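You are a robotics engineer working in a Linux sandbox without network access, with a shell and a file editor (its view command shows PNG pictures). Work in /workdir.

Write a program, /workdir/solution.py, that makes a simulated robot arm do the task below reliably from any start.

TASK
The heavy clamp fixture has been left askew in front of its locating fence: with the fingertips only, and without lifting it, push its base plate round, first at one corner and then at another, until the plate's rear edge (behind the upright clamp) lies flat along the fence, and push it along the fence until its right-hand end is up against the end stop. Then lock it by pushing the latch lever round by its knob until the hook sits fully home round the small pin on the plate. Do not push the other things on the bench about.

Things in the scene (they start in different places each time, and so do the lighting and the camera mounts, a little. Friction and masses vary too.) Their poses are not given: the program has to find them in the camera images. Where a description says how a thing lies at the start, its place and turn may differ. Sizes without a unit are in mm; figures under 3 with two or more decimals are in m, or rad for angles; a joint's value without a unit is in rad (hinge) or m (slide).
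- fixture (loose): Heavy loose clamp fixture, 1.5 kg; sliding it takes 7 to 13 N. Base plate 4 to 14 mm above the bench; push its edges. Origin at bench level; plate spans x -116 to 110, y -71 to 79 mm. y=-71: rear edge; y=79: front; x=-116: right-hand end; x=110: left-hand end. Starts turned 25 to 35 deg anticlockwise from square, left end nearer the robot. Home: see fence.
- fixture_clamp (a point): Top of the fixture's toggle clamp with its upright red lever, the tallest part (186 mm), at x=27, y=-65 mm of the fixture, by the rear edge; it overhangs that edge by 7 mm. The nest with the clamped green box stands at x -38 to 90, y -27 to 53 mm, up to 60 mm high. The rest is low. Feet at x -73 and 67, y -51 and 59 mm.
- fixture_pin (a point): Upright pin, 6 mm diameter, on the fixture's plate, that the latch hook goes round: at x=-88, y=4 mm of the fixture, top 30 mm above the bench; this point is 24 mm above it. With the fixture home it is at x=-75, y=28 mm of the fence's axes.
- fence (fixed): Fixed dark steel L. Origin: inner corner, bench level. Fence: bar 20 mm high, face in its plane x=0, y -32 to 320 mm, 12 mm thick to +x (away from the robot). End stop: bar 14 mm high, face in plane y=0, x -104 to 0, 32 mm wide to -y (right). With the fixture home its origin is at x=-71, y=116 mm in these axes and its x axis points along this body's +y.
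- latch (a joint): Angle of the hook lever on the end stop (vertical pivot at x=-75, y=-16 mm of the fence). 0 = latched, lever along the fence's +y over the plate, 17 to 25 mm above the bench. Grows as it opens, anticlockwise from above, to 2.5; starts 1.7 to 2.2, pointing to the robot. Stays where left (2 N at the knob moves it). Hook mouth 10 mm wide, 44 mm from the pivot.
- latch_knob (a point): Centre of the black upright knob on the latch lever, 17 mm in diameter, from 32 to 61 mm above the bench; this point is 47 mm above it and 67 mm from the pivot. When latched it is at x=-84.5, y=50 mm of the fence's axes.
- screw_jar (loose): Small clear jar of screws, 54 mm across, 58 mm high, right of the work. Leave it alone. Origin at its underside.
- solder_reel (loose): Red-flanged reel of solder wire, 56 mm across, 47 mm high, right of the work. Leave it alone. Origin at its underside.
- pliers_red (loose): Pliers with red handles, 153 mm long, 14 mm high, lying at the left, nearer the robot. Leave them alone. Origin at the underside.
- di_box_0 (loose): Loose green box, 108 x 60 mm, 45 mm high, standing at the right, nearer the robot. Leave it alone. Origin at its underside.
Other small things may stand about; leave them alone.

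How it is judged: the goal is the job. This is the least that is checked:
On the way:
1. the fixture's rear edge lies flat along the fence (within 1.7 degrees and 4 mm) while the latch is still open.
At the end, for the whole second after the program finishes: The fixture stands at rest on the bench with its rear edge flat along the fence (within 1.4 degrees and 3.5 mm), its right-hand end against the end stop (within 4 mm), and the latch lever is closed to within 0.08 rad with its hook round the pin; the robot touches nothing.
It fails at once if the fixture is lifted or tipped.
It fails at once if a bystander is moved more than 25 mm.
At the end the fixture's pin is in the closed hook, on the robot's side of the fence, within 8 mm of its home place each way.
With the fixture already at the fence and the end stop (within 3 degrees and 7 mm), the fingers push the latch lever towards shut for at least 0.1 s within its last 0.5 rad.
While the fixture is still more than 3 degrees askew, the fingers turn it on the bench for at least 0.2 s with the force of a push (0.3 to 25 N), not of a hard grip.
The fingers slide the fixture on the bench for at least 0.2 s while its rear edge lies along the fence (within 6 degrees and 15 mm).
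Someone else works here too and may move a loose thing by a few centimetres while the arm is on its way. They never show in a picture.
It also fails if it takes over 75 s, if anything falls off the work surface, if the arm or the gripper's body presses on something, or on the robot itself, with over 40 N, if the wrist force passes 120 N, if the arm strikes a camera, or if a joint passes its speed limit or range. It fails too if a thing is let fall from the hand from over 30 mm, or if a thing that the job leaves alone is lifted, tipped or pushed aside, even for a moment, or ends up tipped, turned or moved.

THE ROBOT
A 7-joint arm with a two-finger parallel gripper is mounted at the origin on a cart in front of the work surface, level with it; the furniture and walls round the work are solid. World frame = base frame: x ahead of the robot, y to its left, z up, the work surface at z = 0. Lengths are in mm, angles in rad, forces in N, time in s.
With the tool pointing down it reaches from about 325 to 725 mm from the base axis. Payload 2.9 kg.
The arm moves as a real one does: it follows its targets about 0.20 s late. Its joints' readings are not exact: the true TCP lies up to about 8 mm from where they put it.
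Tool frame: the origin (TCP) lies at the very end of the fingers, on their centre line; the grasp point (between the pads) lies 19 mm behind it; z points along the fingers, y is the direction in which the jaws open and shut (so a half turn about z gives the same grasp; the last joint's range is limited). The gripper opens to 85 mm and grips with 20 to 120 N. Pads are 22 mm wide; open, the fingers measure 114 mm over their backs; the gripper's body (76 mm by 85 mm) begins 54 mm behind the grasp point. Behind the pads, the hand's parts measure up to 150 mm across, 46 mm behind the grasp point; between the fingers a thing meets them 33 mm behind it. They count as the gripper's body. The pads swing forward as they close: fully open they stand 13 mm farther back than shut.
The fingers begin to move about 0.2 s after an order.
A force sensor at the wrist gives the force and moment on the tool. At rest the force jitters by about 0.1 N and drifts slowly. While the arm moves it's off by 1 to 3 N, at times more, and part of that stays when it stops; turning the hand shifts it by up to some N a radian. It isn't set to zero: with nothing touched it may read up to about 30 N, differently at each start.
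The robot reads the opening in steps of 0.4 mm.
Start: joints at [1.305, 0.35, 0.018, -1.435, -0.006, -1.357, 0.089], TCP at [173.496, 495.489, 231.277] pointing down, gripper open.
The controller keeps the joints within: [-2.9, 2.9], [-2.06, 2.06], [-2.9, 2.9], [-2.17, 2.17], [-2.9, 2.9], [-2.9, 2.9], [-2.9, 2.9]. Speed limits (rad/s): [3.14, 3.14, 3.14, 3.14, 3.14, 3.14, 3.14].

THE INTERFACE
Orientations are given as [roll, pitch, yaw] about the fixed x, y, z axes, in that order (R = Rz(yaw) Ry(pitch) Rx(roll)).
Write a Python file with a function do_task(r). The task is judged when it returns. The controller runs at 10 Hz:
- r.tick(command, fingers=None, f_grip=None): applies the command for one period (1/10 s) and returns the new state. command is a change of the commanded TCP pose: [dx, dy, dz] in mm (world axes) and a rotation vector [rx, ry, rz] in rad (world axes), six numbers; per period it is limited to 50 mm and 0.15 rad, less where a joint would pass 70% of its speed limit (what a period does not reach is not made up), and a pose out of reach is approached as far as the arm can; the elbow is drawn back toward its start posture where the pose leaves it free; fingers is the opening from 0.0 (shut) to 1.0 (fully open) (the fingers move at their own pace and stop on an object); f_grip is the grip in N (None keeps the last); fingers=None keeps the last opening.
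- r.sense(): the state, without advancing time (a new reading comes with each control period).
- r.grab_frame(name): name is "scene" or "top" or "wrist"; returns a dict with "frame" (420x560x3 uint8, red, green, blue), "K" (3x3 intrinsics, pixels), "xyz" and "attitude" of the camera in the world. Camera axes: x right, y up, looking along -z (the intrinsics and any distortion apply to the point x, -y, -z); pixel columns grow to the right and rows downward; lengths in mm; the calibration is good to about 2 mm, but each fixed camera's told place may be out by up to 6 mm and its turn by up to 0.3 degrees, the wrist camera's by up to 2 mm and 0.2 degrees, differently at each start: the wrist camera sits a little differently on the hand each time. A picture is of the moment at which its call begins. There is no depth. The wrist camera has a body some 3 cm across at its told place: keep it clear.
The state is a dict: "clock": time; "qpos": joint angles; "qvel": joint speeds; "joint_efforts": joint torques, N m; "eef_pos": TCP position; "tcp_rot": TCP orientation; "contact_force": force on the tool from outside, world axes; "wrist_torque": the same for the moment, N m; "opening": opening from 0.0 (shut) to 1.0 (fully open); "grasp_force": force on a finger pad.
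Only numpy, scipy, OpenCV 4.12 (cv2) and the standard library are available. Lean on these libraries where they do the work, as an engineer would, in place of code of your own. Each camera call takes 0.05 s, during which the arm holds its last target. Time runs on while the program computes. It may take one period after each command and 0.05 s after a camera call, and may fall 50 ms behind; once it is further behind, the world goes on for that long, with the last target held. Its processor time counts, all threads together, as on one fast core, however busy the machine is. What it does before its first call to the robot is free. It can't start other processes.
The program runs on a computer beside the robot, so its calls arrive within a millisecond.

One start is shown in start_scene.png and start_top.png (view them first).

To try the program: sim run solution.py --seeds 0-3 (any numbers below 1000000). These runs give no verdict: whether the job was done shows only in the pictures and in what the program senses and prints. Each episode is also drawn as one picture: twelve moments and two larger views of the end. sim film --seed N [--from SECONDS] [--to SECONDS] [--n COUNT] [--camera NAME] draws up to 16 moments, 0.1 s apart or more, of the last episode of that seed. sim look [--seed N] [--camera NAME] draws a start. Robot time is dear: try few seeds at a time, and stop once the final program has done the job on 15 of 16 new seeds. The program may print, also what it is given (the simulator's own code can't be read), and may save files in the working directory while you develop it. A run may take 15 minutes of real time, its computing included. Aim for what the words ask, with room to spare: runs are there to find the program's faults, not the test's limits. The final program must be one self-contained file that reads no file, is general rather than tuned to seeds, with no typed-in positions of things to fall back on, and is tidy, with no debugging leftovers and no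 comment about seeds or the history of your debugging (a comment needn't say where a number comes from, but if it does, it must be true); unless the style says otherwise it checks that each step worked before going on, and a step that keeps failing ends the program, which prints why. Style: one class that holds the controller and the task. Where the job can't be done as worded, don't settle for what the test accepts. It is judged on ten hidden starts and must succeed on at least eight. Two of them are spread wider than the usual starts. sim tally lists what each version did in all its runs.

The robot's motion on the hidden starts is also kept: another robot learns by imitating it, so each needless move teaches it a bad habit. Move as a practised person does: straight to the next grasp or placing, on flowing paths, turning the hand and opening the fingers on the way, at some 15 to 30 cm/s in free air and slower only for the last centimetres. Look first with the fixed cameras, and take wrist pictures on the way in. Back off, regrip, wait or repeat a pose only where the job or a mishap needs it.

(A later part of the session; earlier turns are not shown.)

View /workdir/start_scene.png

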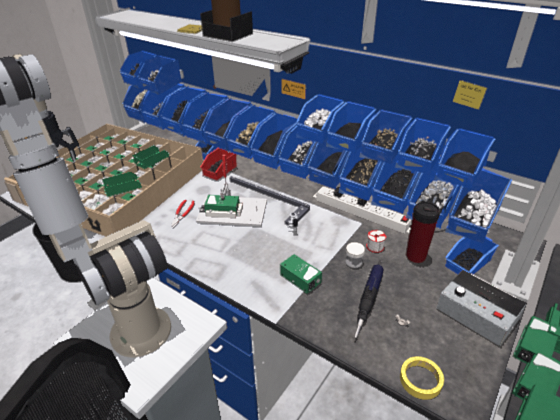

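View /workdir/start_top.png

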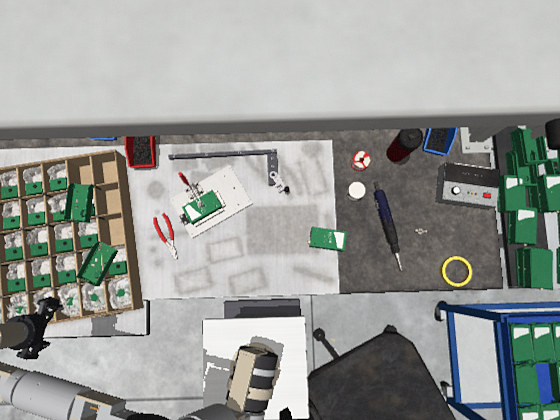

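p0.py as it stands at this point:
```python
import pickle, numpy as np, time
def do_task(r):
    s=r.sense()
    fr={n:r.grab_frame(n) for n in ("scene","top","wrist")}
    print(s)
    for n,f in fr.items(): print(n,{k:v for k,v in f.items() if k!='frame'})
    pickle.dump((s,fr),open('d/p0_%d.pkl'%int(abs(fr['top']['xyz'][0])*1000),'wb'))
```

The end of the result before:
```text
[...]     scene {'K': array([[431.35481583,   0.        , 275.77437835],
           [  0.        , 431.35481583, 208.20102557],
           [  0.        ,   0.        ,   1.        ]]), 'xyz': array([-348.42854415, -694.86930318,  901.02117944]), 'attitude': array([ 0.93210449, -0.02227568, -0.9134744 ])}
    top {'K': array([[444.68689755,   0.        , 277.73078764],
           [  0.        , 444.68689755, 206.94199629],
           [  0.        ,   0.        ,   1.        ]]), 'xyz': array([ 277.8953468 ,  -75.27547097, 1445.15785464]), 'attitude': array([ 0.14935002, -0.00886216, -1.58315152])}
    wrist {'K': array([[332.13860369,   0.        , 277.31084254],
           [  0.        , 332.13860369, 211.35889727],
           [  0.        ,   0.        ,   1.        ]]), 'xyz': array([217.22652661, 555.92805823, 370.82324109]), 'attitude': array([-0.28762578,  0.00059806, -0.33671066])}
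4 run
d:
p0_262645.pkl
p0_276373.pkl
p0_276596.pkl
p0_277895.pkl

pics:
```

```bash
cd /workdir; cat > u.py <<'E'
import pickle,glob,numpy as np,cv2
from scipy.spatial.transform import Rotation as Rot
def proj(f,P):
    R=Rot.from_euler('xyz',f['attitude']).as_matrix()
    q=(np.asarray(P,float)-f['xyz'])@R*[1,-1,-1]
    u=q@f['K'].T
    return u[...,:2]/u[...,2:]
def back(f,uv,z):
    R=Rot.from_euler('xyz',f['attitude']).as_matrix()
    d=R@(np.linalg.solve(f['K'],[uv[0],uv[1],1])*[1,-1,-1])
    return f['xyz']+d*(z-f['xyz'][2])/d[2]
def ortho(f,z,x0=300,x1=800,y0=-250,y1=450,s=1):
    X,Y=np.meshgrid(np.arange(x1,x0,-s),np.arange(y1,y0,-s),indexing='ij')
    uv=proj(f,np.dstack([X,Y,0*X+z])).astype('f')
    return cv2.remap(f['frame'],uv[...,0],uv[...,1],cv2.INTER_CUBIC)[...,::-1].copy()
E
python3 -c "
from u import *
o=[];o2=[]
for p in sorted(glob.glob('d/p0*')):
    s,fr=pickle.load(open(p,'rb')); o.append(ortho(fr['top'],14)); o2.append(ortho(fr['scene'],14))
cv2.imwrite('a.png',np.vstack([np.hstack(o[:2]),np.hstack(o[2:])]))
cv2.imwrite('b.png',np.vstack([np.hstack(o2[:2]),np.hstack(o2[2:])]))
cv2.imwrite('c.png',fr['wrist']['frame'][...,::-1])
"
```

View /workdir/a.png

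View /workdir/b.png

View /workdir/c.png

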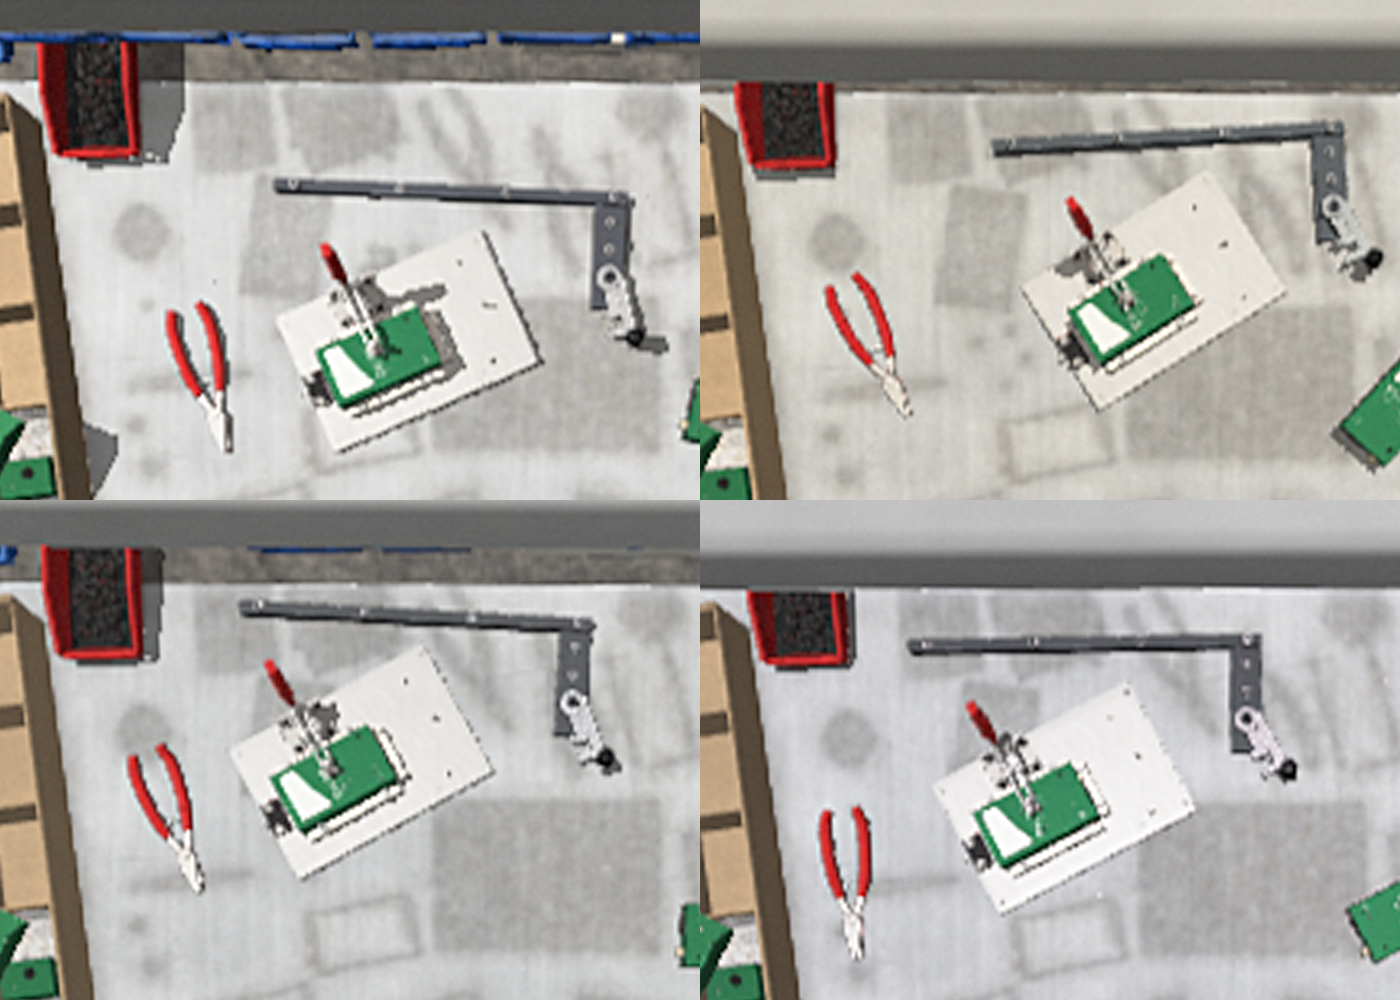

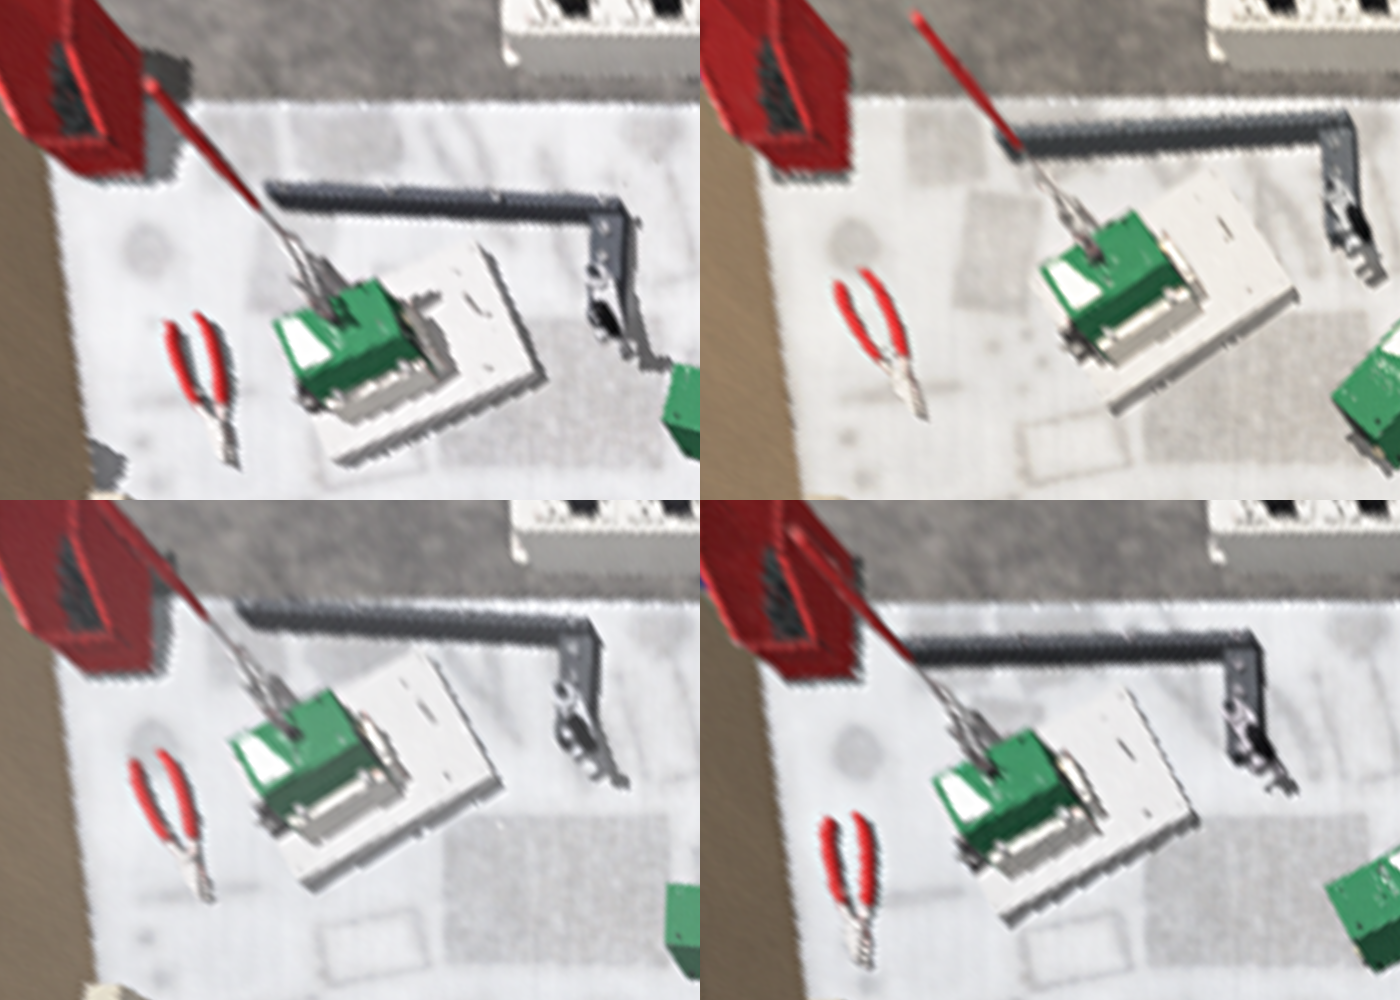

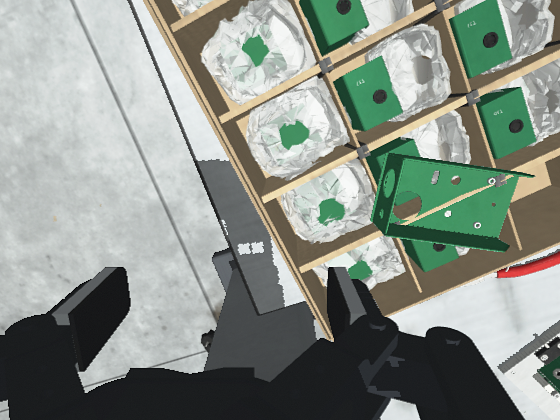

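```bash
cd /workdir; cat > p1.py <<'E'
import pickle, numpy as np
from scipy.spatial.transform import Rotation as Rot
def do_task(r):
    s=r.sense(); C={'p':s['eef_pos'].copy(),'R':Rot.from_euler('xyz',s['tcp_rot'])}
    log=[];pics=[]
    def go(p,yaw,v=200,hold=5):
        p=np.array(p,float);R=Rot.from_euler('xyz',[np.pi,0,yaw])
        d=p-C['p'];w=(R*C['R'].inv()).as_rotvec()
        n=int(max(np.linalg.norm(d)/v*15,np.linalg.norm(w)*15,2))
        u=np.diff((1-np.cos(np.linspace(0,np.pi,n+1)))/2)
        for k in list(u)+[0]*hold:
            s=r.tick(np.r_[d*k,w*k],fingers=0.0);C['p']=C['p']+d*k;log.append((C['p'].copy(),s))
        C['R']=R
        print(p,s['eef_pos'].round(1),s['tcp_rot'].round(3),s['contact_force'].round(1))
        return s
    def snap(): pics.append((r.sense(),{n:r.grab_frame(n) for n in ("wrist","top","scene")}))
    snap()
    go([400,200,200],.5);snap()
    go([430,140,150],.5);snap()
    go([410,125,80],.5);snap()
    s=go([405,122,20],.5);snap()
    f0=s['contact_force']
    for i in range(40):
        s=r.tick([0,0,-1,0,0,0]);C['p'][2]-=1
        print(C['p'][2].round(1),s['eef_pos'].round(2),(s['contact_force']-f0).round(1))
        if s['contact_force'][2]-f0[2]>4:break
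    for i in range(4):
        s=r.tick([0]*6);print(s['eef_pos'].round(2),(s['contact_force']-f0).round(1))
    snap()
    go([400,122,100],.5)
    go([450,230,120],1.57);snap()
    go([440,0,140],1.57);snap()
    go([520,-180,110],2.0);snap()
    go([520,-180,110],.5);snap()
    go([540,-100,110],.0);snap()
    pickle.dump((log,pics),open('d/p1.pkl','wb'))
E
sim run p1.py --seeds 0; python3 -c "
from u import *
log,pics=pickle.load(open('d/p1.pkl','rb'))
o=[p[1]['wrist']['frame'][...,::-1] for p in pics[1:]]
del o[3]
cv2.imwrite('a.png',np.vstack([np.hstack(o[i:i+3]) for i in (0,3,6)]))
o=[cv2.resize(p[1]['top']['frame'][110:320,80:360,::-1],None,fx=2,fy=2) for p in pics[1:]]
del o[3]
cv2.imwrite('b.png',np.vstack([np.hstack(o[i:i+3]) for i in (0,3,6)]))
for c,s in log[:45]: print(round(s['clock'],2),c.round(1),s['eef_pos'].round(1),s['contact_force'].round(1))
"
```

View /workdir/a.png

View /workdir/b.png

```text
seed 0: ran (23.75 s)
  peaks (forces smoothed over 0.04 s; joint_speed as a share of its limit): {'wrist_N': 24.02, 'joint_speed': 0.39}
  printed:
    [400. 200. 200.] [401.1 200.7 201.9] [ 3.141 -0.004  0.5  ] [  6.6   9.9 -17.8]
    [430. 140. 150.] [430.3 139.9 152.9] [-3.141 -0.006  0.5  ] [  6.5   9.8 -17.7]
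    [410. 125.  80.] [410.7 124.7  83.3] [ 3.14  -0.006  0.502] [  6.8   9.9 -17.9]
    [405. 122.  20.] [405.7 121.6  23.2] [ 3.14  -0.006  0.5  ] [  6.4   9.9 -17.5]
    19.0 [405.57 121.71  22.87] [ 0.2  0.2 -0.2]
    18.0 [405.53 121.71  22.38] [ 0.1  0.2 -0.5]
    17.0 [405.51 121.69  21.57] [ 0.5  0.1 -0. ]
    16.0 [405.5  121.67  20.64] [ 0.3  0.2 -0.2]
    15.0 [405.5  121.65  19.66] [ 0.5  0.1 -0.2]
    14.0 [405.5  121.62  18.67] [ 0.1 -0.1 -0.3]
    13.0 [405.53 121.57  17.68] [ 0.1  0.2 -0.3]
    12.0 [405.55 121.55  16.69] [ 0.4  0.1 -0.2]
    11.0 [405.49 121.67  15.67] [ 0.2  0.1 -0.2]
    10.0 [405.47 121.7   14.67] [ 0.3  0.3 -0.5]
    9.0 [405.48 121.67  13.67] [ 0.  -0.  -0.2]
    8.0 [405.5  121.68  12.68] [ 0.3 -0.2 -0.1]
    7.0 [405.49 121.67  11.68] [-0.1 -0.4  0.2]
    6.0 [405.5  121.67  10.68] [-0.  0. -0.]
    5.0 [405.5  121.66   9.68] [ 0.3 -0.1 -0.4]
    4.0 [405.49 121.66   8.67] [ 0.3 -0.6 -0.6]
    3.0 [405.49 121.67   7.67] [ 0.5  0.1 -0.2]
    2.0 [405.5  121.67   6.68] [ 0.1  0.2 -0.5]
    1.0 [405.5  121.67   5.68] [-0.3 -0.1 -0.3]
    0.0 [405.49 121.67   4.68] [-0.  -0.3 -0.2]
    -1.0 [405.49 121.66   3.68] [ 0.4 -0.1 -0.2]
    -2.0 [405.49 121.66   2.67] [ 0.2 -0.  -0.1]
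    -3.0 [405.5  121.67   1.68] [ 0.5 -0.  -0.3]
    -4.0 [405.49 121.66   0.68] [ 0.3  0.1 -0.1]
    -5.0 [ 4.0549e+02  1.2165e+02 -3.2000e-01] [ 0.4 -0.  -0.4]
    -6.0 [405.49 121.67  -1.32] [ 0.5 -0.4 -0.1]
    -7.0 [405.51 121.64  -2.01] [-1.1 -0.   7.2]
    [405.52 121.68  -2.08] [-3.4 -0.8 17.3]
    [405.51 121.67  -2.12] [-4.5 -1.2 20.9]
    [405.52 121.68  -2.11] [-5.  -1.5 21.8]
    [405.51 121.68  -2.13] [-5.1 -1.5 22. ]
    [400. 122. 100.] [399.8 121.7 102.1] [ 3.141 -0.004  0.501] [  6.5  10.  -17.8]
    [450. 230. 120.] [450.8 229.7 123.2] [ 3.138e+00 -3.000e-03  1.575e+00] [  4.8  10.7 -17.9]
    [440.   0. 140.] [440.4  -0.8 142.9] [ 3.14  -0.006  1.569] [  4.7  10.7 -17.8]
    [ 520. -180.  110.] [ 520.2 -179.9  112.9] [ 3.14  -0.006  2.   ] [  4.   10.4 -17.8]
    [ 520. -180.  110.] [ 521.  -180.1  111.9] [-3.141 -0.004  0.499] [  6.5   9.9 -17.7]
    [ 540. -100.  110.] [540.2 -99.  113.5] [ 3.141e+00 -6.000e-03  3.000e-03] [  7.    9.5 -17.9]
seed 0 drawn, picture: /workdir/pics/film_5_0.png
1 run
0.25 [173.7 494.9 228.4] [173.  495.9 228.5] [  5.4  10.5 -17.8]
0.35 [175.9 492.1 228.1] [173.1 495.9 228.5] [  5.3  11.1 -17.8]
0.45 [179.4 487.5 227.6] [173.9 495.3 229.2] [  5.5  10.7 -17.8]
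0.55 [184.2 481.2 227. ] [175.7 493.5 230.5] [  5.3  11.1 -18.5]
0.65 [190.4 473.2 226.3] [179.  488.  230.4] [  4.9  12.  -17.7]
0.75 [197.8 463.6 225.3] [185.5 480.1 229.9] [  4.1  10.1 -17.2]
0.85 [206.2 452.5 224.3] [192.4 471.3 229.1] [  5.5   9.9 -17.7]
0.95 [215.7 440.1 223.1] [200.4 461.1 228.2] [  4.9  10.  -18.5]
1.05 [226.1 426.6 221.8] [209.3 449.7 227.1] [  5.4  11.  -17.5]
1.15 [237.3 412.1 220.4] [219.  437.1 225.9] [  6.2  10.9 -17.9]
1.25 [249.  396.8 218.9] [229.5 423.5 224.6] [  5.3  10.9 -17.8]
1.35 [261.2 380.8 217.4] [240.7 409.  223.2] [  5.2  11.7 -19.4]
1.45 [273.8 364.5 215.8] [252.4 393.7 221.7] [  5.7   9.4 -17.9]
1.55 [286.5 347.9 214.2] [264.6 377.8 220.2] [  5.7  11.4 -17.5]
1.65 [299.2 331.4 212.6] [277.1 361.6 218.6] [  6.2  11.3 -16.6]
1.75 [311.8 315.  211.1] [289.7 345.2 216.9] [  6.   11.4 -18.2]
1.85 [324.  299.1 209.5] [302.3 328.8 215.3] [  6.9  10.2 -18.4]
1.95 [335.7 283.7 208.1] [314.6 312.6 213.8] [  7.8  10.2 -18.4]
2.05 [346.9 269.2 206.7] [326.7 296.9 212.2] [  7.8  10.5 -17.6]
2.15 [357.3 255.7 205.4] [338.2 281.8 211.2] [  5.8  10.9 -18.5]
2.25 [366.8 243.3 204.2] [349.1 267.4 210.8] [  7.   10.1 -17. ]
2.35 [375.2 232.3 203.1] [359.5 253.8 210.7] [  6.8  10.3 -17.8]
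2.45 [382.6 222.7 202.2] [368.5 240.8 208.6] [  6.4  10.9 -18.2]
2.55 [388.8 214.6 201.4] [376.5 228.3 206. ] [  6.4  10.1 -17.9]
2.65 [393.6 208.3 200.8] [382.6 218.3 203.7] [  6.8   9.8 -18. ]
2.75 [397.2 203.7 200.4] [388.4 212.  203.2] [  7.2  10.6 -18.7]
2.85 [399.3 200.9 200.1] [393.4 206.8 203. ] [  6.9   9.3 -17.5]
2.95 [400. 200. 200.] [397.2 202.1 203. ] [  7.3   9.7 -17.5]
3.05 [400. 200. 200.] [399.  200.3 202.8] [  6.8   9.7 -17.7]
3.15 [400. 200. 200.] [399.6 200.3 202.5] [  6.9   9.9 -18.2]
3.25 [400. 200. 200.] [399.8 200.9 202.2] [  6.7  10.  -17.8]
3.35 [400. 200. 200.] [400.6 200.7 202. ] [  6.6   9.7 -17.7]
3.45 [400. 200. 200.] [401.1 200.7 201.9] [  6.6   9.9 -17.8]
3.7 [402.  196.  196.7] [401.6 200.5 203.1] [  6.5   9.9 -17.7]
3.8 [407.5 185.  187.5] [401.6 199.6 201.4] [  6.9   9.9 -17.5]
3.9 [415. 170. 175.] [404.3 194.6 197.8] [  6.8   9.5 -18.1]
4.0 [422.5 155.  162.5] [410.2 182.9 188.9] [  5.5  10.9 -18. ]
4.1 [428.  144.  153.3] [417.1 169.1 177.8] [  7.1   9.3 -17.9]
4.2 [430. 140. 150.] [423.6 155.6 167.6] [  7.6   9.  -17.4]
4.3 [430. 140. 150.] [428.8 143.1 160.2] [  7.8   7.9 -17.8]
4.4 [430. 140. 150.] [430.  140.  156.2] [  6.3  10.3 -18.2]
4.5 [430. 140. 150.] [430.6 138.8 154.6] [  6.8  10.  -18. ]
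4.6 [430. 140. 150.] [430.6 139.  153.6] [  6.9  10.2 -17.8]
4.7 [430. 140. 150.] [430.3 139.9 152.9] [  6.5   9.8 -17.7]
4.95 [428.1 138.6 143.3] [430.2 140.  151.7] [  6.9  10.2 -17.5]
```

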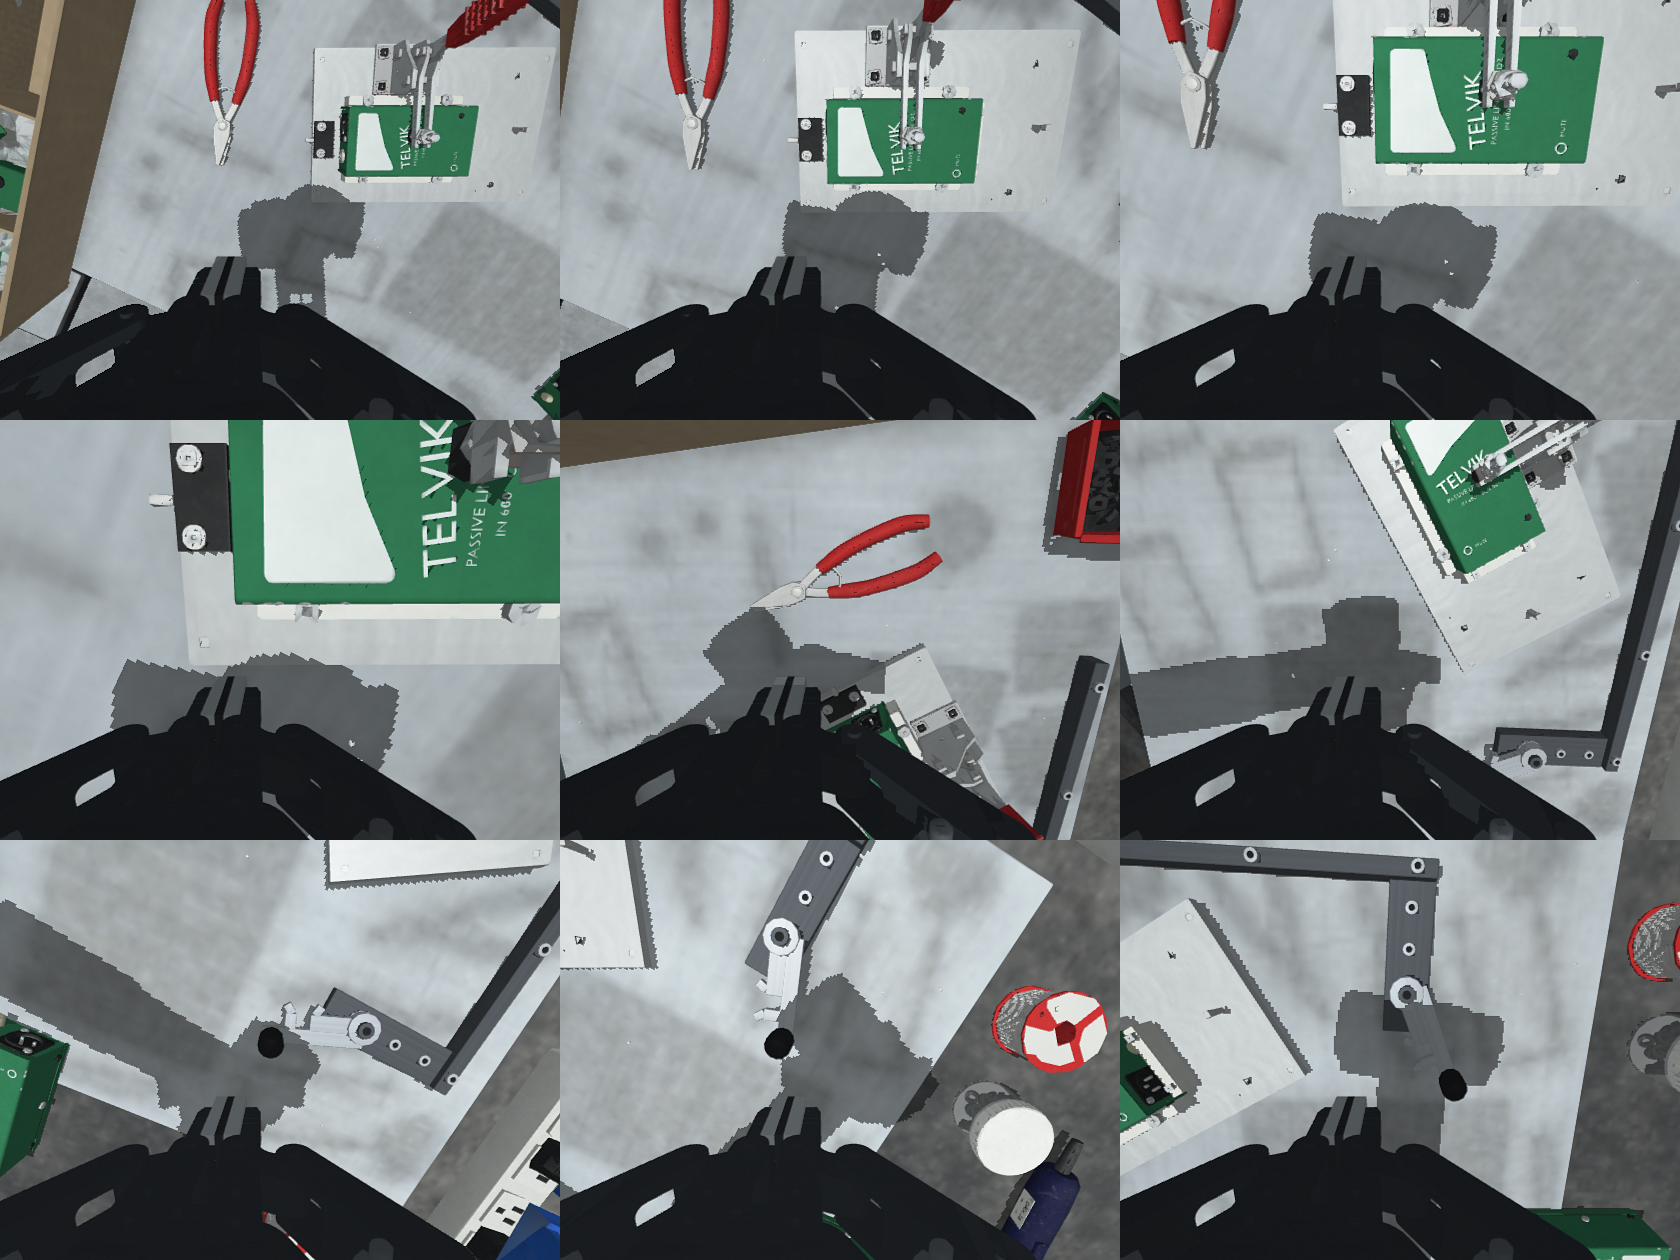

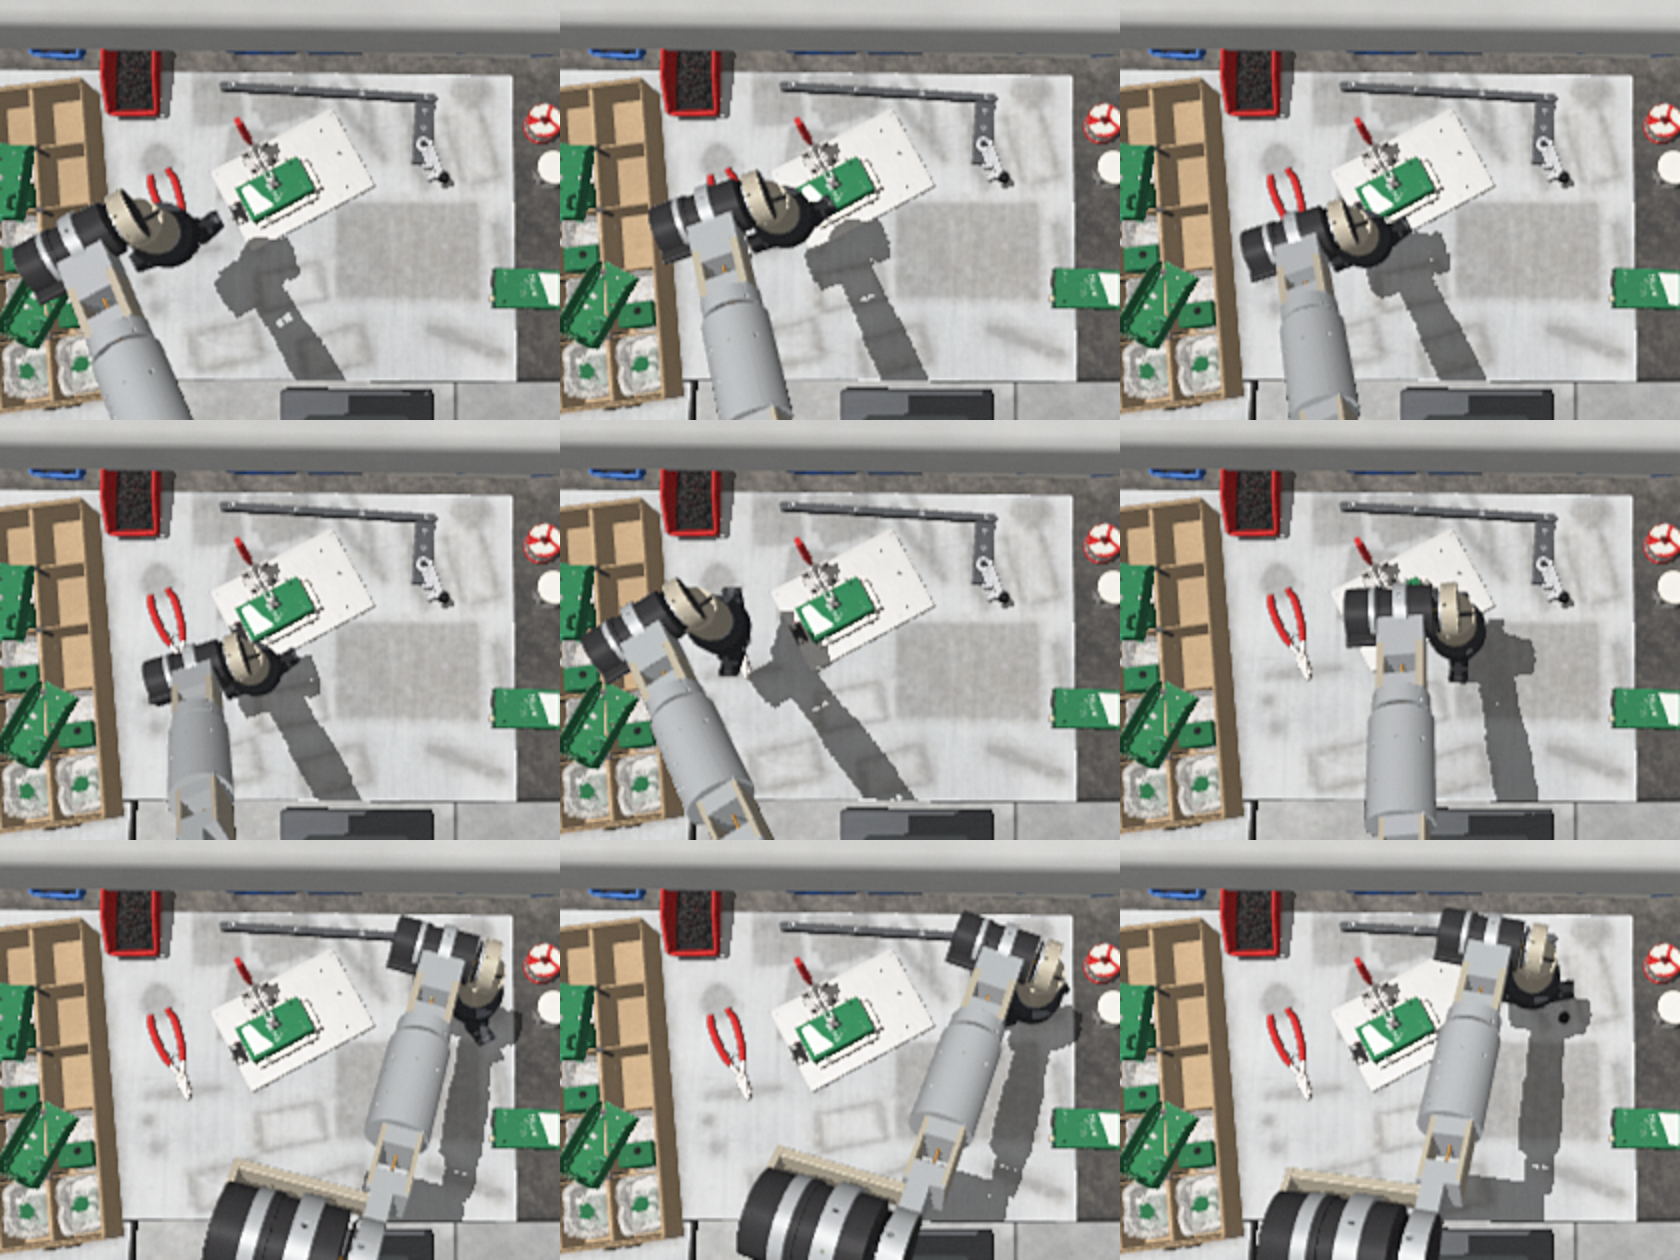

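```bash
cd /workdir; cat > m.py <<'E'
from u import *
from scipy.optimize import least_squares
np.set_printoptions(precision=2,suppress=True)
log,pics=pickle.load(open('d/p1.pkl','rb'))
W=[p[1]['wrist'] for p in pics]
def tri(obs):
    r=least_squares(lambda P:np.concatenate([proj(W[i],P)-uv for i,uv in obs.items()]),[500,100,10]);return r.x,np.abs(r.fun).max()
O={'RL':{1:(314,48),2:(235,31),6:(362,224)},'RR':{2:(520,29),7:(500,176),10:(70,58)},'FR':{1:(525,200),2:(488,208),7:(343,251),10:(186,233)},'FL':{1:(311,203),2:(241,212),3:(222,207),5:(189,245)},
'bRL':{1:(349,106),2:(267,99),3:(253,37)},'bRR':{1:(479,106),2:(424,99),3:(484,37)},'bFR':{1:(468,175),2:(413,182),3:(466,162)},'bFL':{1:(346,177),2:(267,184),3:(255,163),5:(235,184)},
'sw':{1:(306,140),2:(229,140),3:(203,106),5:(149,80)},'kRL':{2:(237,118),3:(216,75),5:(170,23)},'kFL':{2:(239,161),3:(219,136),5:(178,131)}}
P={k:tri(v) for k,v in O.items()}
M=np.array([[110,-71],[-116,-71],[-116,79],[110,79]]);Q=np.array([P[k][0] for k in('RL','RR','FR','FL')])
R=lambda a:np.array([[np.cos(a),-np.sin(a)],[np.sin(a),np.cos(a)]])
x=least_squares(lambda x:(M@R(x[2]).T+x[:2]-Q[:,:2]).ravel(),[550,70,2]).x;print(x)
dz=Q[:,2].mean()-14;print(dz)
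for k,(p,e) in P.items():print(k,(p[:2]-x[:2])@R(x[2]),round(p[2]-dz,1),round(e,1))
o=[]
for i in (2,3):
    X,Y=np.meshgrid(np.arange(130,-50,-.25),np.arange(-50,90,.25))
    w=np.dstack([X,Y])@R(x[2]).T+x[:2]
    uv=proj(W[i],np.dstack([w,0*X+59+dz])).astype('f')
    im=cv2.remap(W[i]['frame'],uv[...,0],uv[...,1],cv2.INTER_CUBIC)[...,::-1].copy()
    im[::40,::4]=im[::4,::40]=(0,0,255);o.append(im)
cv2.imwrite('a.png',np.hstack(o))
for s,f in pics[1:]:
    Rt=Rot.from_euler('xyz',s['tcp_rot']).as_matrix()
    print(proj(f['wrist'],s['eef_pos']+np.array([[11,7,0],[11,0,0],[11,-7,0]])@Rt.T).ravel())
cv2.imwrite('b.png',cv2.resize(W[3]['frame'][230:350,150:310,::-1],None,fx=6,fy=6,interpolation=cv2.INTER_NEAREST))
E
python3 m.py; sim film --seed 0 --from 9 --to 11 --n 1
```

View /workdir/a.png

View /workdir/b.png

View /workdir/pics/film_5_0.png

```text
[534.3   87.18   2.08]
-4.294032711346528
RL [107.27 -69.37] 10.3 0.2
RR [-113.45  -68.08] 14.9 1.0
FR [-113.19   75.96] 14.4 2.3
FL [107.37  77.5 ] 16.3 0.7
bRL [ 81.73 -16.15] 57.8 0.4
bRR [-27.43 -15.84] 57.3 0.3
bFR [-23.5   41.79] 64.4 0.8
bFL [81.76 42.98] 60.4 0.6
sw [114.33  13.9 ] 23.7 0.5
kRL [106.26  -3.78] 21.8 0.8
kFL [106.46  31.13] 21.7 0.4
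[245.42 249.01 230.29 249.01 215.16 249.  ]
[245.39 249.02 230.26 249.01 215.13 249.01]
[245.38 249.01 230.25 249.01 215.12 249.  ]
[245.39 249.01 230.26 249.   215.13 249.  ]
[245.37 249.01 230.24 249.01 215.11 249.  ]
[245.38 249.   230.25 249.   215.12 248.99]
[245.38 248.99 230.25 248.99 215.12 248.99]
[245.38 248.98 230.25 248.98 215.12 248.98]
[245.4  249.01 230.27 249.   215.14 249.  ]
[245.39 249.02 230.26 249.01 215.13 249.01]
picture: /workdir/pics/part_0_0.png
```

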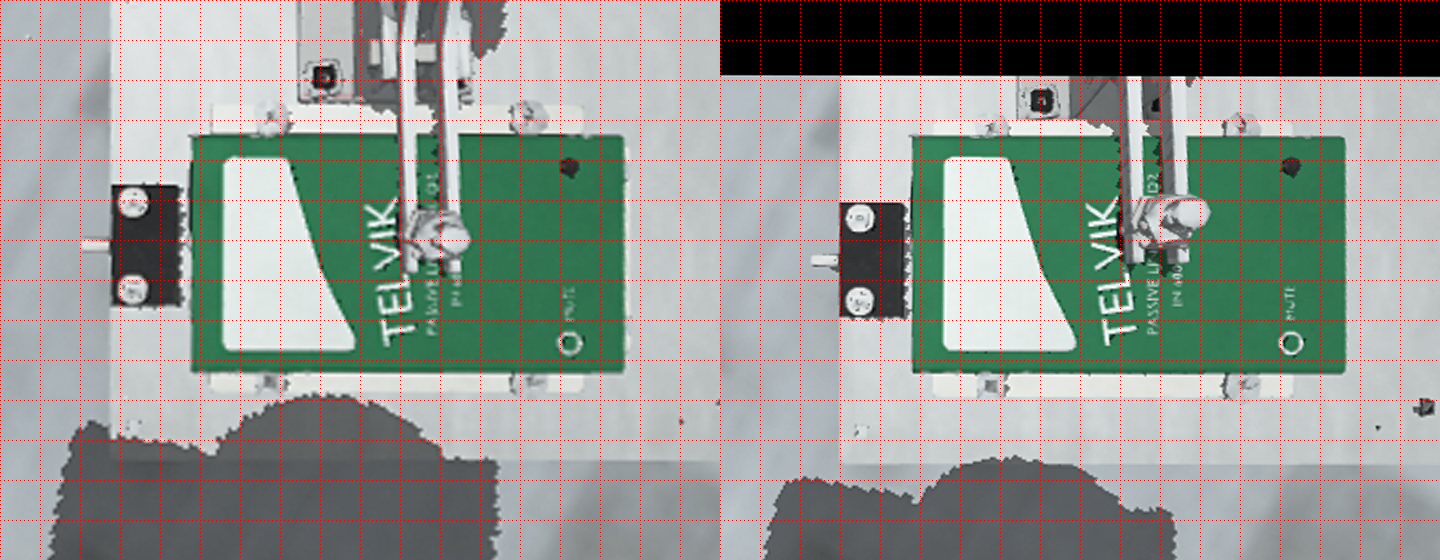

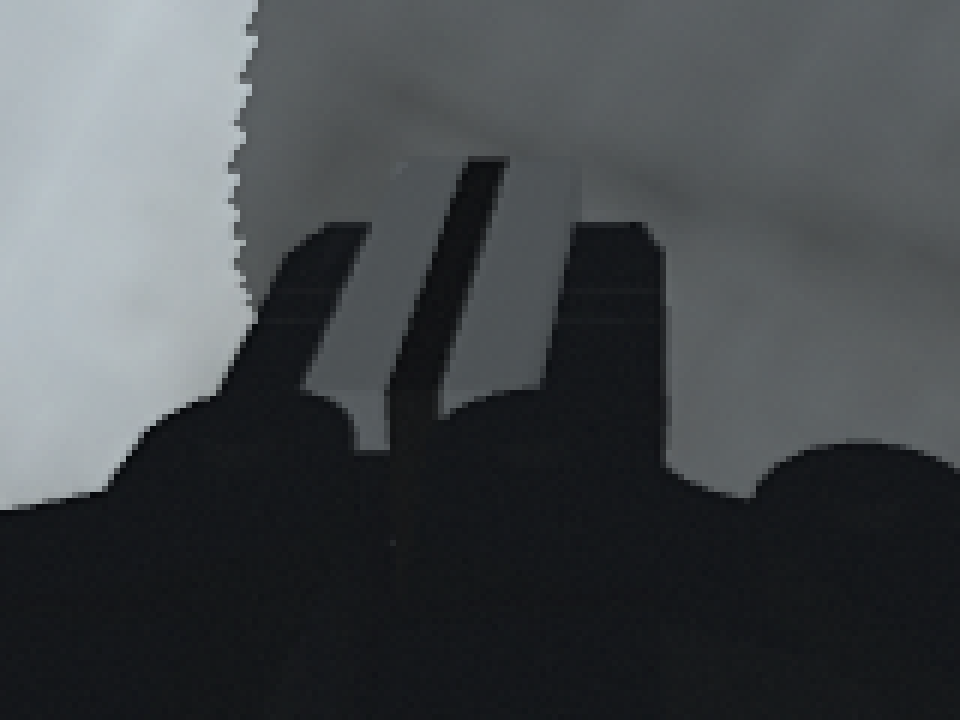

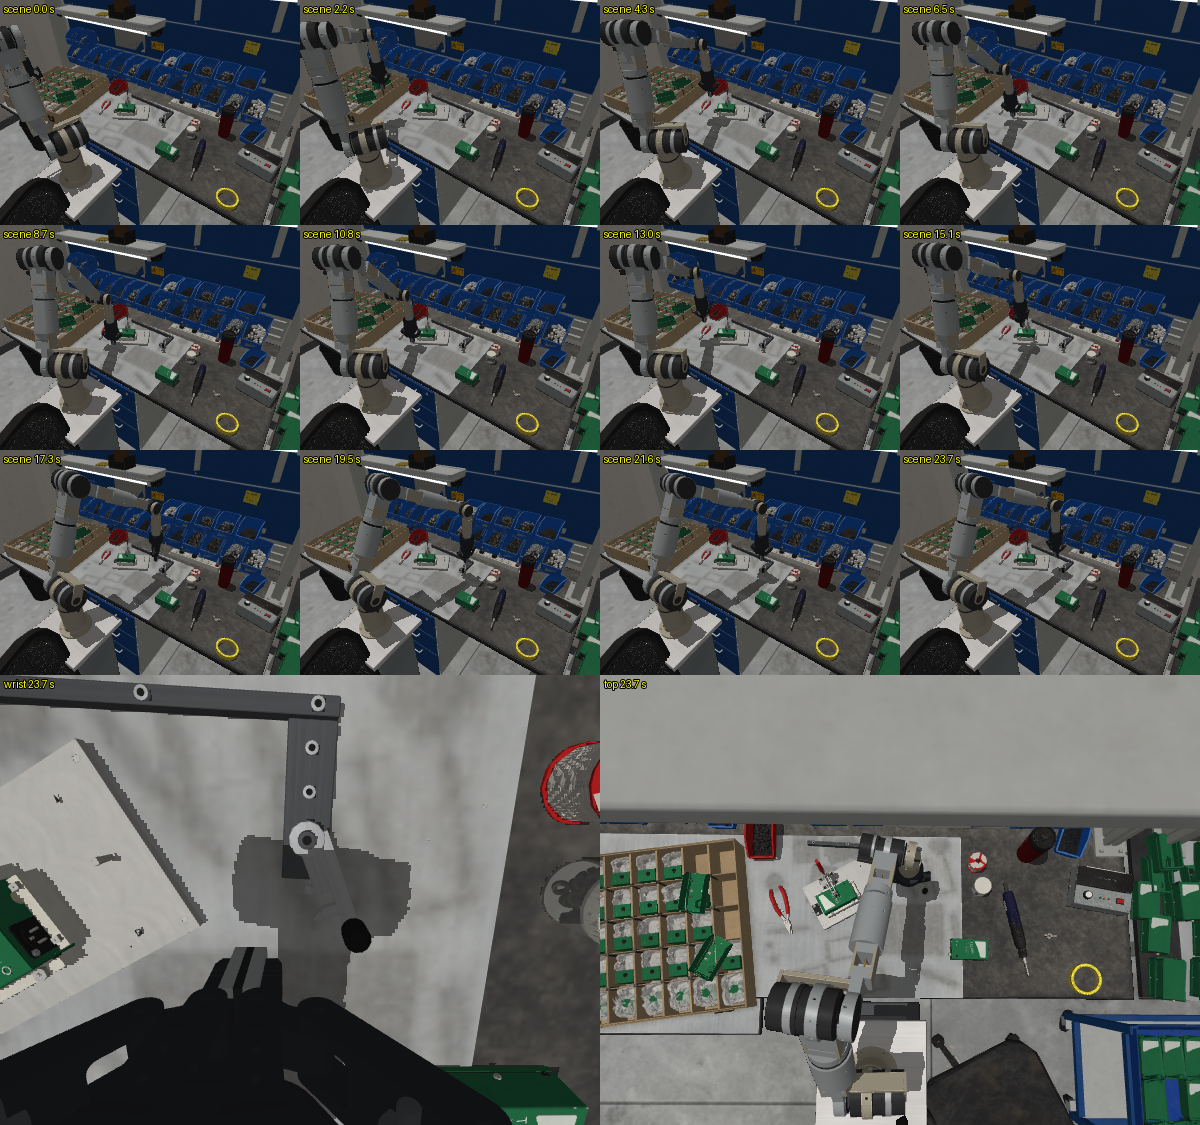

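```bash
cd /workdir; cat > k.py <<'E'
from u import *
from scipy.optimize import least_squares
log,pics=pickle.load(open('d/p1.pkl','rb'))
P=np.array([s['eef_pos'] for c,s in log]);Q=np.array([s['qpos'] for c,s in log])
for s,f in pics: print(s['eef_pos'].round(),s['qpos'].round(2))
r=np.hypot(P[:,0],P[:,1])
A=np.c_[r**2+P[:,2]**2,P[:,2],r,np.ones(len(r))];c=np.linalg.lstsq(A,np.cos(Q[:,3]),rcond=None)[0];print(np.abs(A@c-np.cos(Q[:,3])).max())
for z in (6,60,150):
  print([ (r,round(np.arccos(np.dot([r*r+z*z,z,r,1],c)),2)) for r in (240,260,280,300,325,350)])
E
python3 k.py; sed -i '/print/d' p0.py; sim run p0.py --seeds 4-15 >/dev/null; python3 -c "
from u import *
o=[]
for p in sorted(glob.glob('d/p0*')):
    s,fr=pickle.load(open(p,'rb')); o.append(ortho(fr['top'],14,260,780,-330,450,2))
cv2.imwrite('a.png',np.vstack([np.hstack(o[i:i+4]) for i in range(0,16,4)]))"
```

View /workdir/a.png

```text
[173. 496. 228.] [ 1.3   0.35  0.02 -1.43 -0.01 -1.36  0.09]
[401. 201. 202.] [ 0.76  0.24 -0.23 -1.68  0.06 -1.23  0.01]
[430. 140. 153.] [ 0.58  0.29 -0.21 -1.75  0.07 -1.1  -0.15]
[411. 125.  83.] [ 0.55  0.33 -0.18 -1.91  0.07 -0.9  -0.17]
[406. 122.  23.] [ 0.52  0.42 -0.15 -1.98  0.09 -0.74 -0.19]
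[406. 122.  -2.] [ 0.51  0.47 -0.14 -2.    0.1  -0.68 -0.19]
[451. 230. 123.] [ 0.5   0.38  0.08 -1.69 -0.03 -1.07 -0.99]
[440.  -1. 143.] [ 0.18  0.26 -0.1  -1.81  0.03 -1.07 -1.5 ]
[ 520. -180.  113.] [-0.25  0.51 -0.01 -1.53  0.01 -1.11 -2.26]
[ 521. -180.  112.] [-0.13  0.55 -0.19 -1.49  0.11 -1.11 -0.84]
[540. -99. 114.] [ 0.03  0.54 -0.19 -1.5   0.11 -1.11 -0.19]
0.04042248666651299
[(240, np.float64(2.32)), (260, np.float64(2.3)), (280, np.float64(2.27)), (300, np.float64(2.24)), (325, np.float64(2.2)), (350, np.float64(2.15))]
[(240, np.float64(2.29)), (260, np.float64(2.27)), (280, np.float64(2.24)), (300, np.float64(2.21)), (325, np.float64(2.17)), (350, np.float64(2.12))]
[(240, np.float64(2.17)), (260, np.float64(2.15)), (280, np.float64(2.12)), (300, np.float64(2.09)), (325, np.float64(2.05)), (350, np.float64(2.01))]
```

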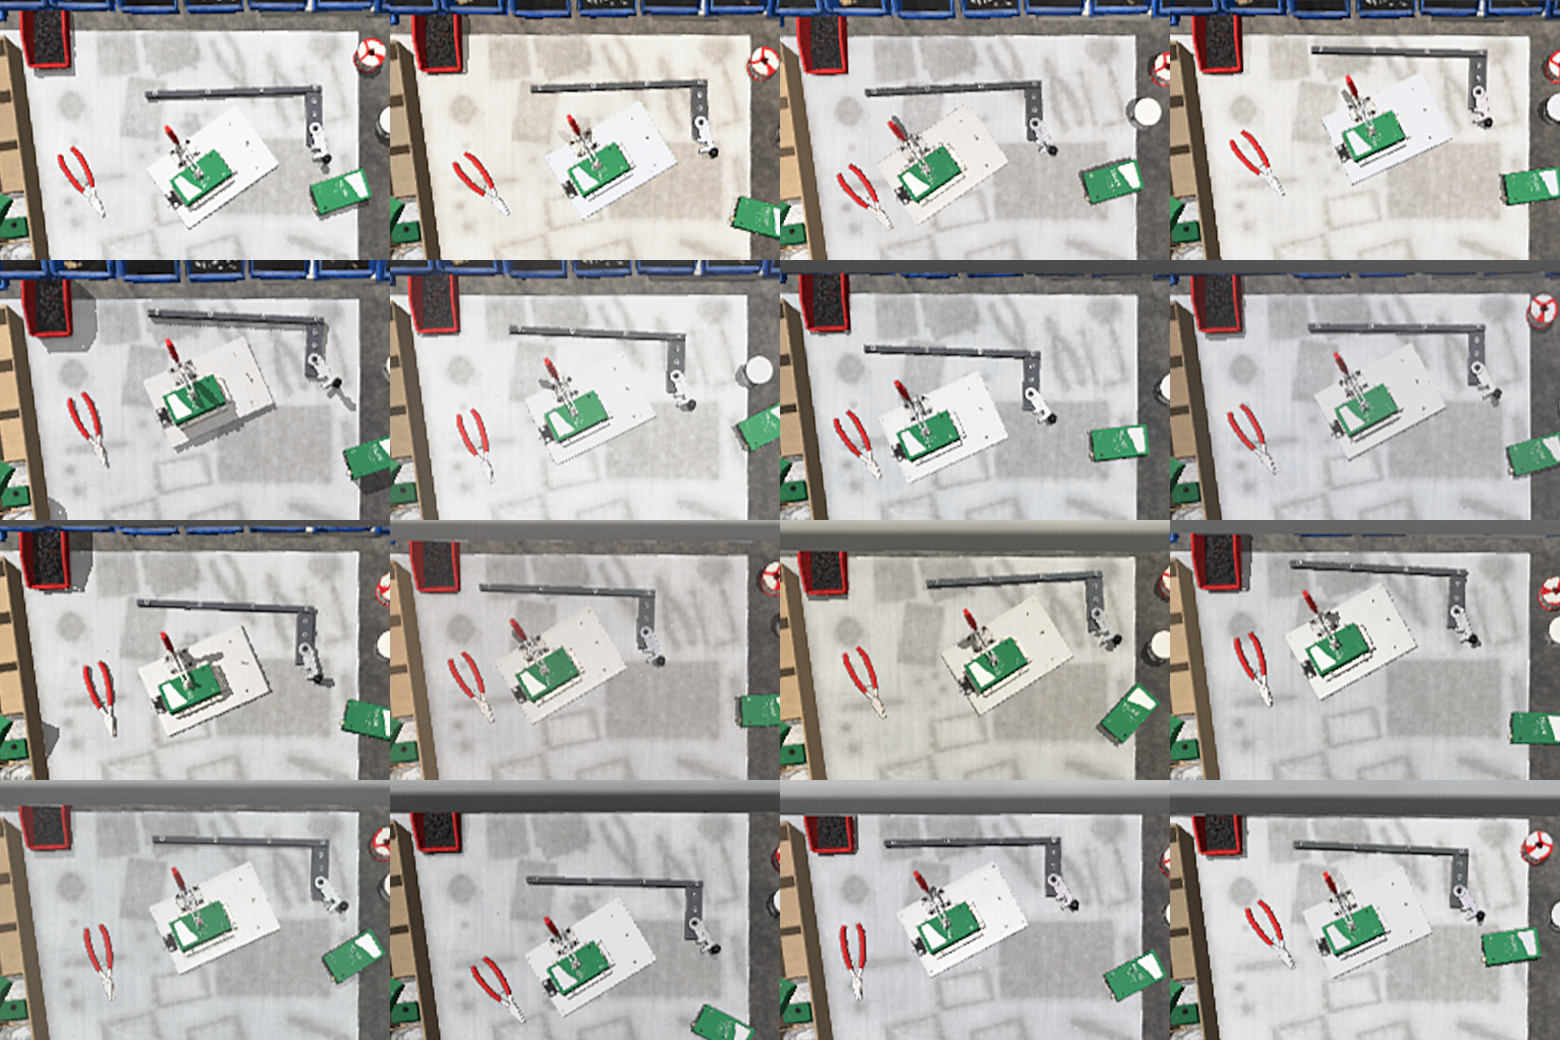

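```bash
cd /workdir; cat > k.py <<'E'
from u import *
from scipy.optimize import least_squares
import itertools
np.set_printoptions(precision=2,suppress=True)
log,pics=pickle.load(open('d/p1.pkl','rb'))
P=np.array([s['eef_pos'] for c,s in log]);Q=np.array([s['qpos'] for c,s in log]);RR=Rot.from_euler('xyz',[s['tcp_rot'] for c,s in log])
def chain(Q,sg):
    R=Rot.identity(len(Q));o=[]
    for i in range(7):
        R=R*Rot.from_euler('zy'[i%2],(sg[i]*Q[:,i])[:,None]);o.append(R)
    return o
def e(sg):
    d=chain(Q,sg)[-1].inv()*RR;return (d*d[0].inv()).magnitude().max()
sg=min(itertools.product((1,-1),repeat=7),key=e);print(sg,e(sg))
T=(chain(Q,sg)[-1].inv()*RR)[0]
def A(Q): return np.concatenate([R.as_matrix() for R in chain(Q,sg)],2)
c=np.linalg.lstsq(A(Q).reshape(-1,21),P.ravel(),rcond=1e-6)[0];print(c.reshape(7,3),np.abs(A(Q)@c-P).max())
q0=pics[5][0]['qpos']
for lean in (0,.1,.2):
 for r in (250,275,300,325,350):
  Rd=Rot.from_euler('z',.3)*Rot.from_euler('y',lean)*Rot.from_euler('xyz',[np.pi,0,.2])
  f=lambda q:np.r_[A(q[None])[0]@c-[r*np.cos(.3),r*np.sin(.3),5],300*(chain(q[None],sg)[-1][0]*T*Rd.inv()).as_rotvec(),10*(q[2]+.15)]
  print(lean,r,least_squares(f,q0).x)
E
python3 k.py
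```

```text
(1, 1, 1, -1, 1, -1, 1) 1.3316652077735538e-15
[[  0.    32.8  227.82]
 [ -0.    32.8  211.93]
 [  0.   -28.52 211.94]
 [  0.   -28.52 192.67]
 [ -0.   -26.33 192.67]
 [  0.   -26.32 156.39]
 [ -0.     0.   156.39]] 2.0463630789890885e-12
0 250 [ 0.62  0.14 -0.15 -2.46  0.04 -0.54 -0.06]
0 275 [ 0.6   0.19 -0.15 -2.4   0.05 -0.55 -0.09]
0 300 [ 0.58  0.24 -0.15 -2.33  0.07 -0.57 -0.12]
0 325 [ 0.57  0.29 -0.15 -2.26  0.08 -0.6  -0.14]
0 350 [ 0.56  0.33 -0.15 -2.19  0.08 -0.62 -0.15]
0.1 250 [ 0.6   0.21 -0.15 -2.38  0.08 -0.66 -0.11]
0.1 275 [ 0.58  0.26 -0.15 -2.31  0.08 -0.68 -0.13]
0.1 300 [ 0.57  0.3  -0.15 -2.24  0.09 -0.7  -0.15]
0.1 325 [ 0.55  0.35 -0.15 -2.18  0.09 -0.72 -0.16]
0.1 350 [ 0.54  0.39 -0.15 -2.11  0.1  -0.75 -0.17]
0.2 250 [ 0.58  0.28 -0.15 -2.3   0.1  -0.77 -0.15]
0.2 275 [ 0.56  0.33 -0.15 -2.23  0.1  -0.79 -0.16]
0.2 300 [ 0.55  0.37 -0.15 -2.16  0.1  -0.82 -0.17]
0.2 325 [ 0.54  0.41 -0.15 -2.09  0.11 -0.84 -0.18]
0.2 350 [ 0.53  0.45 -0.15 -2.02  0.11 -0.87 -0.19]
```

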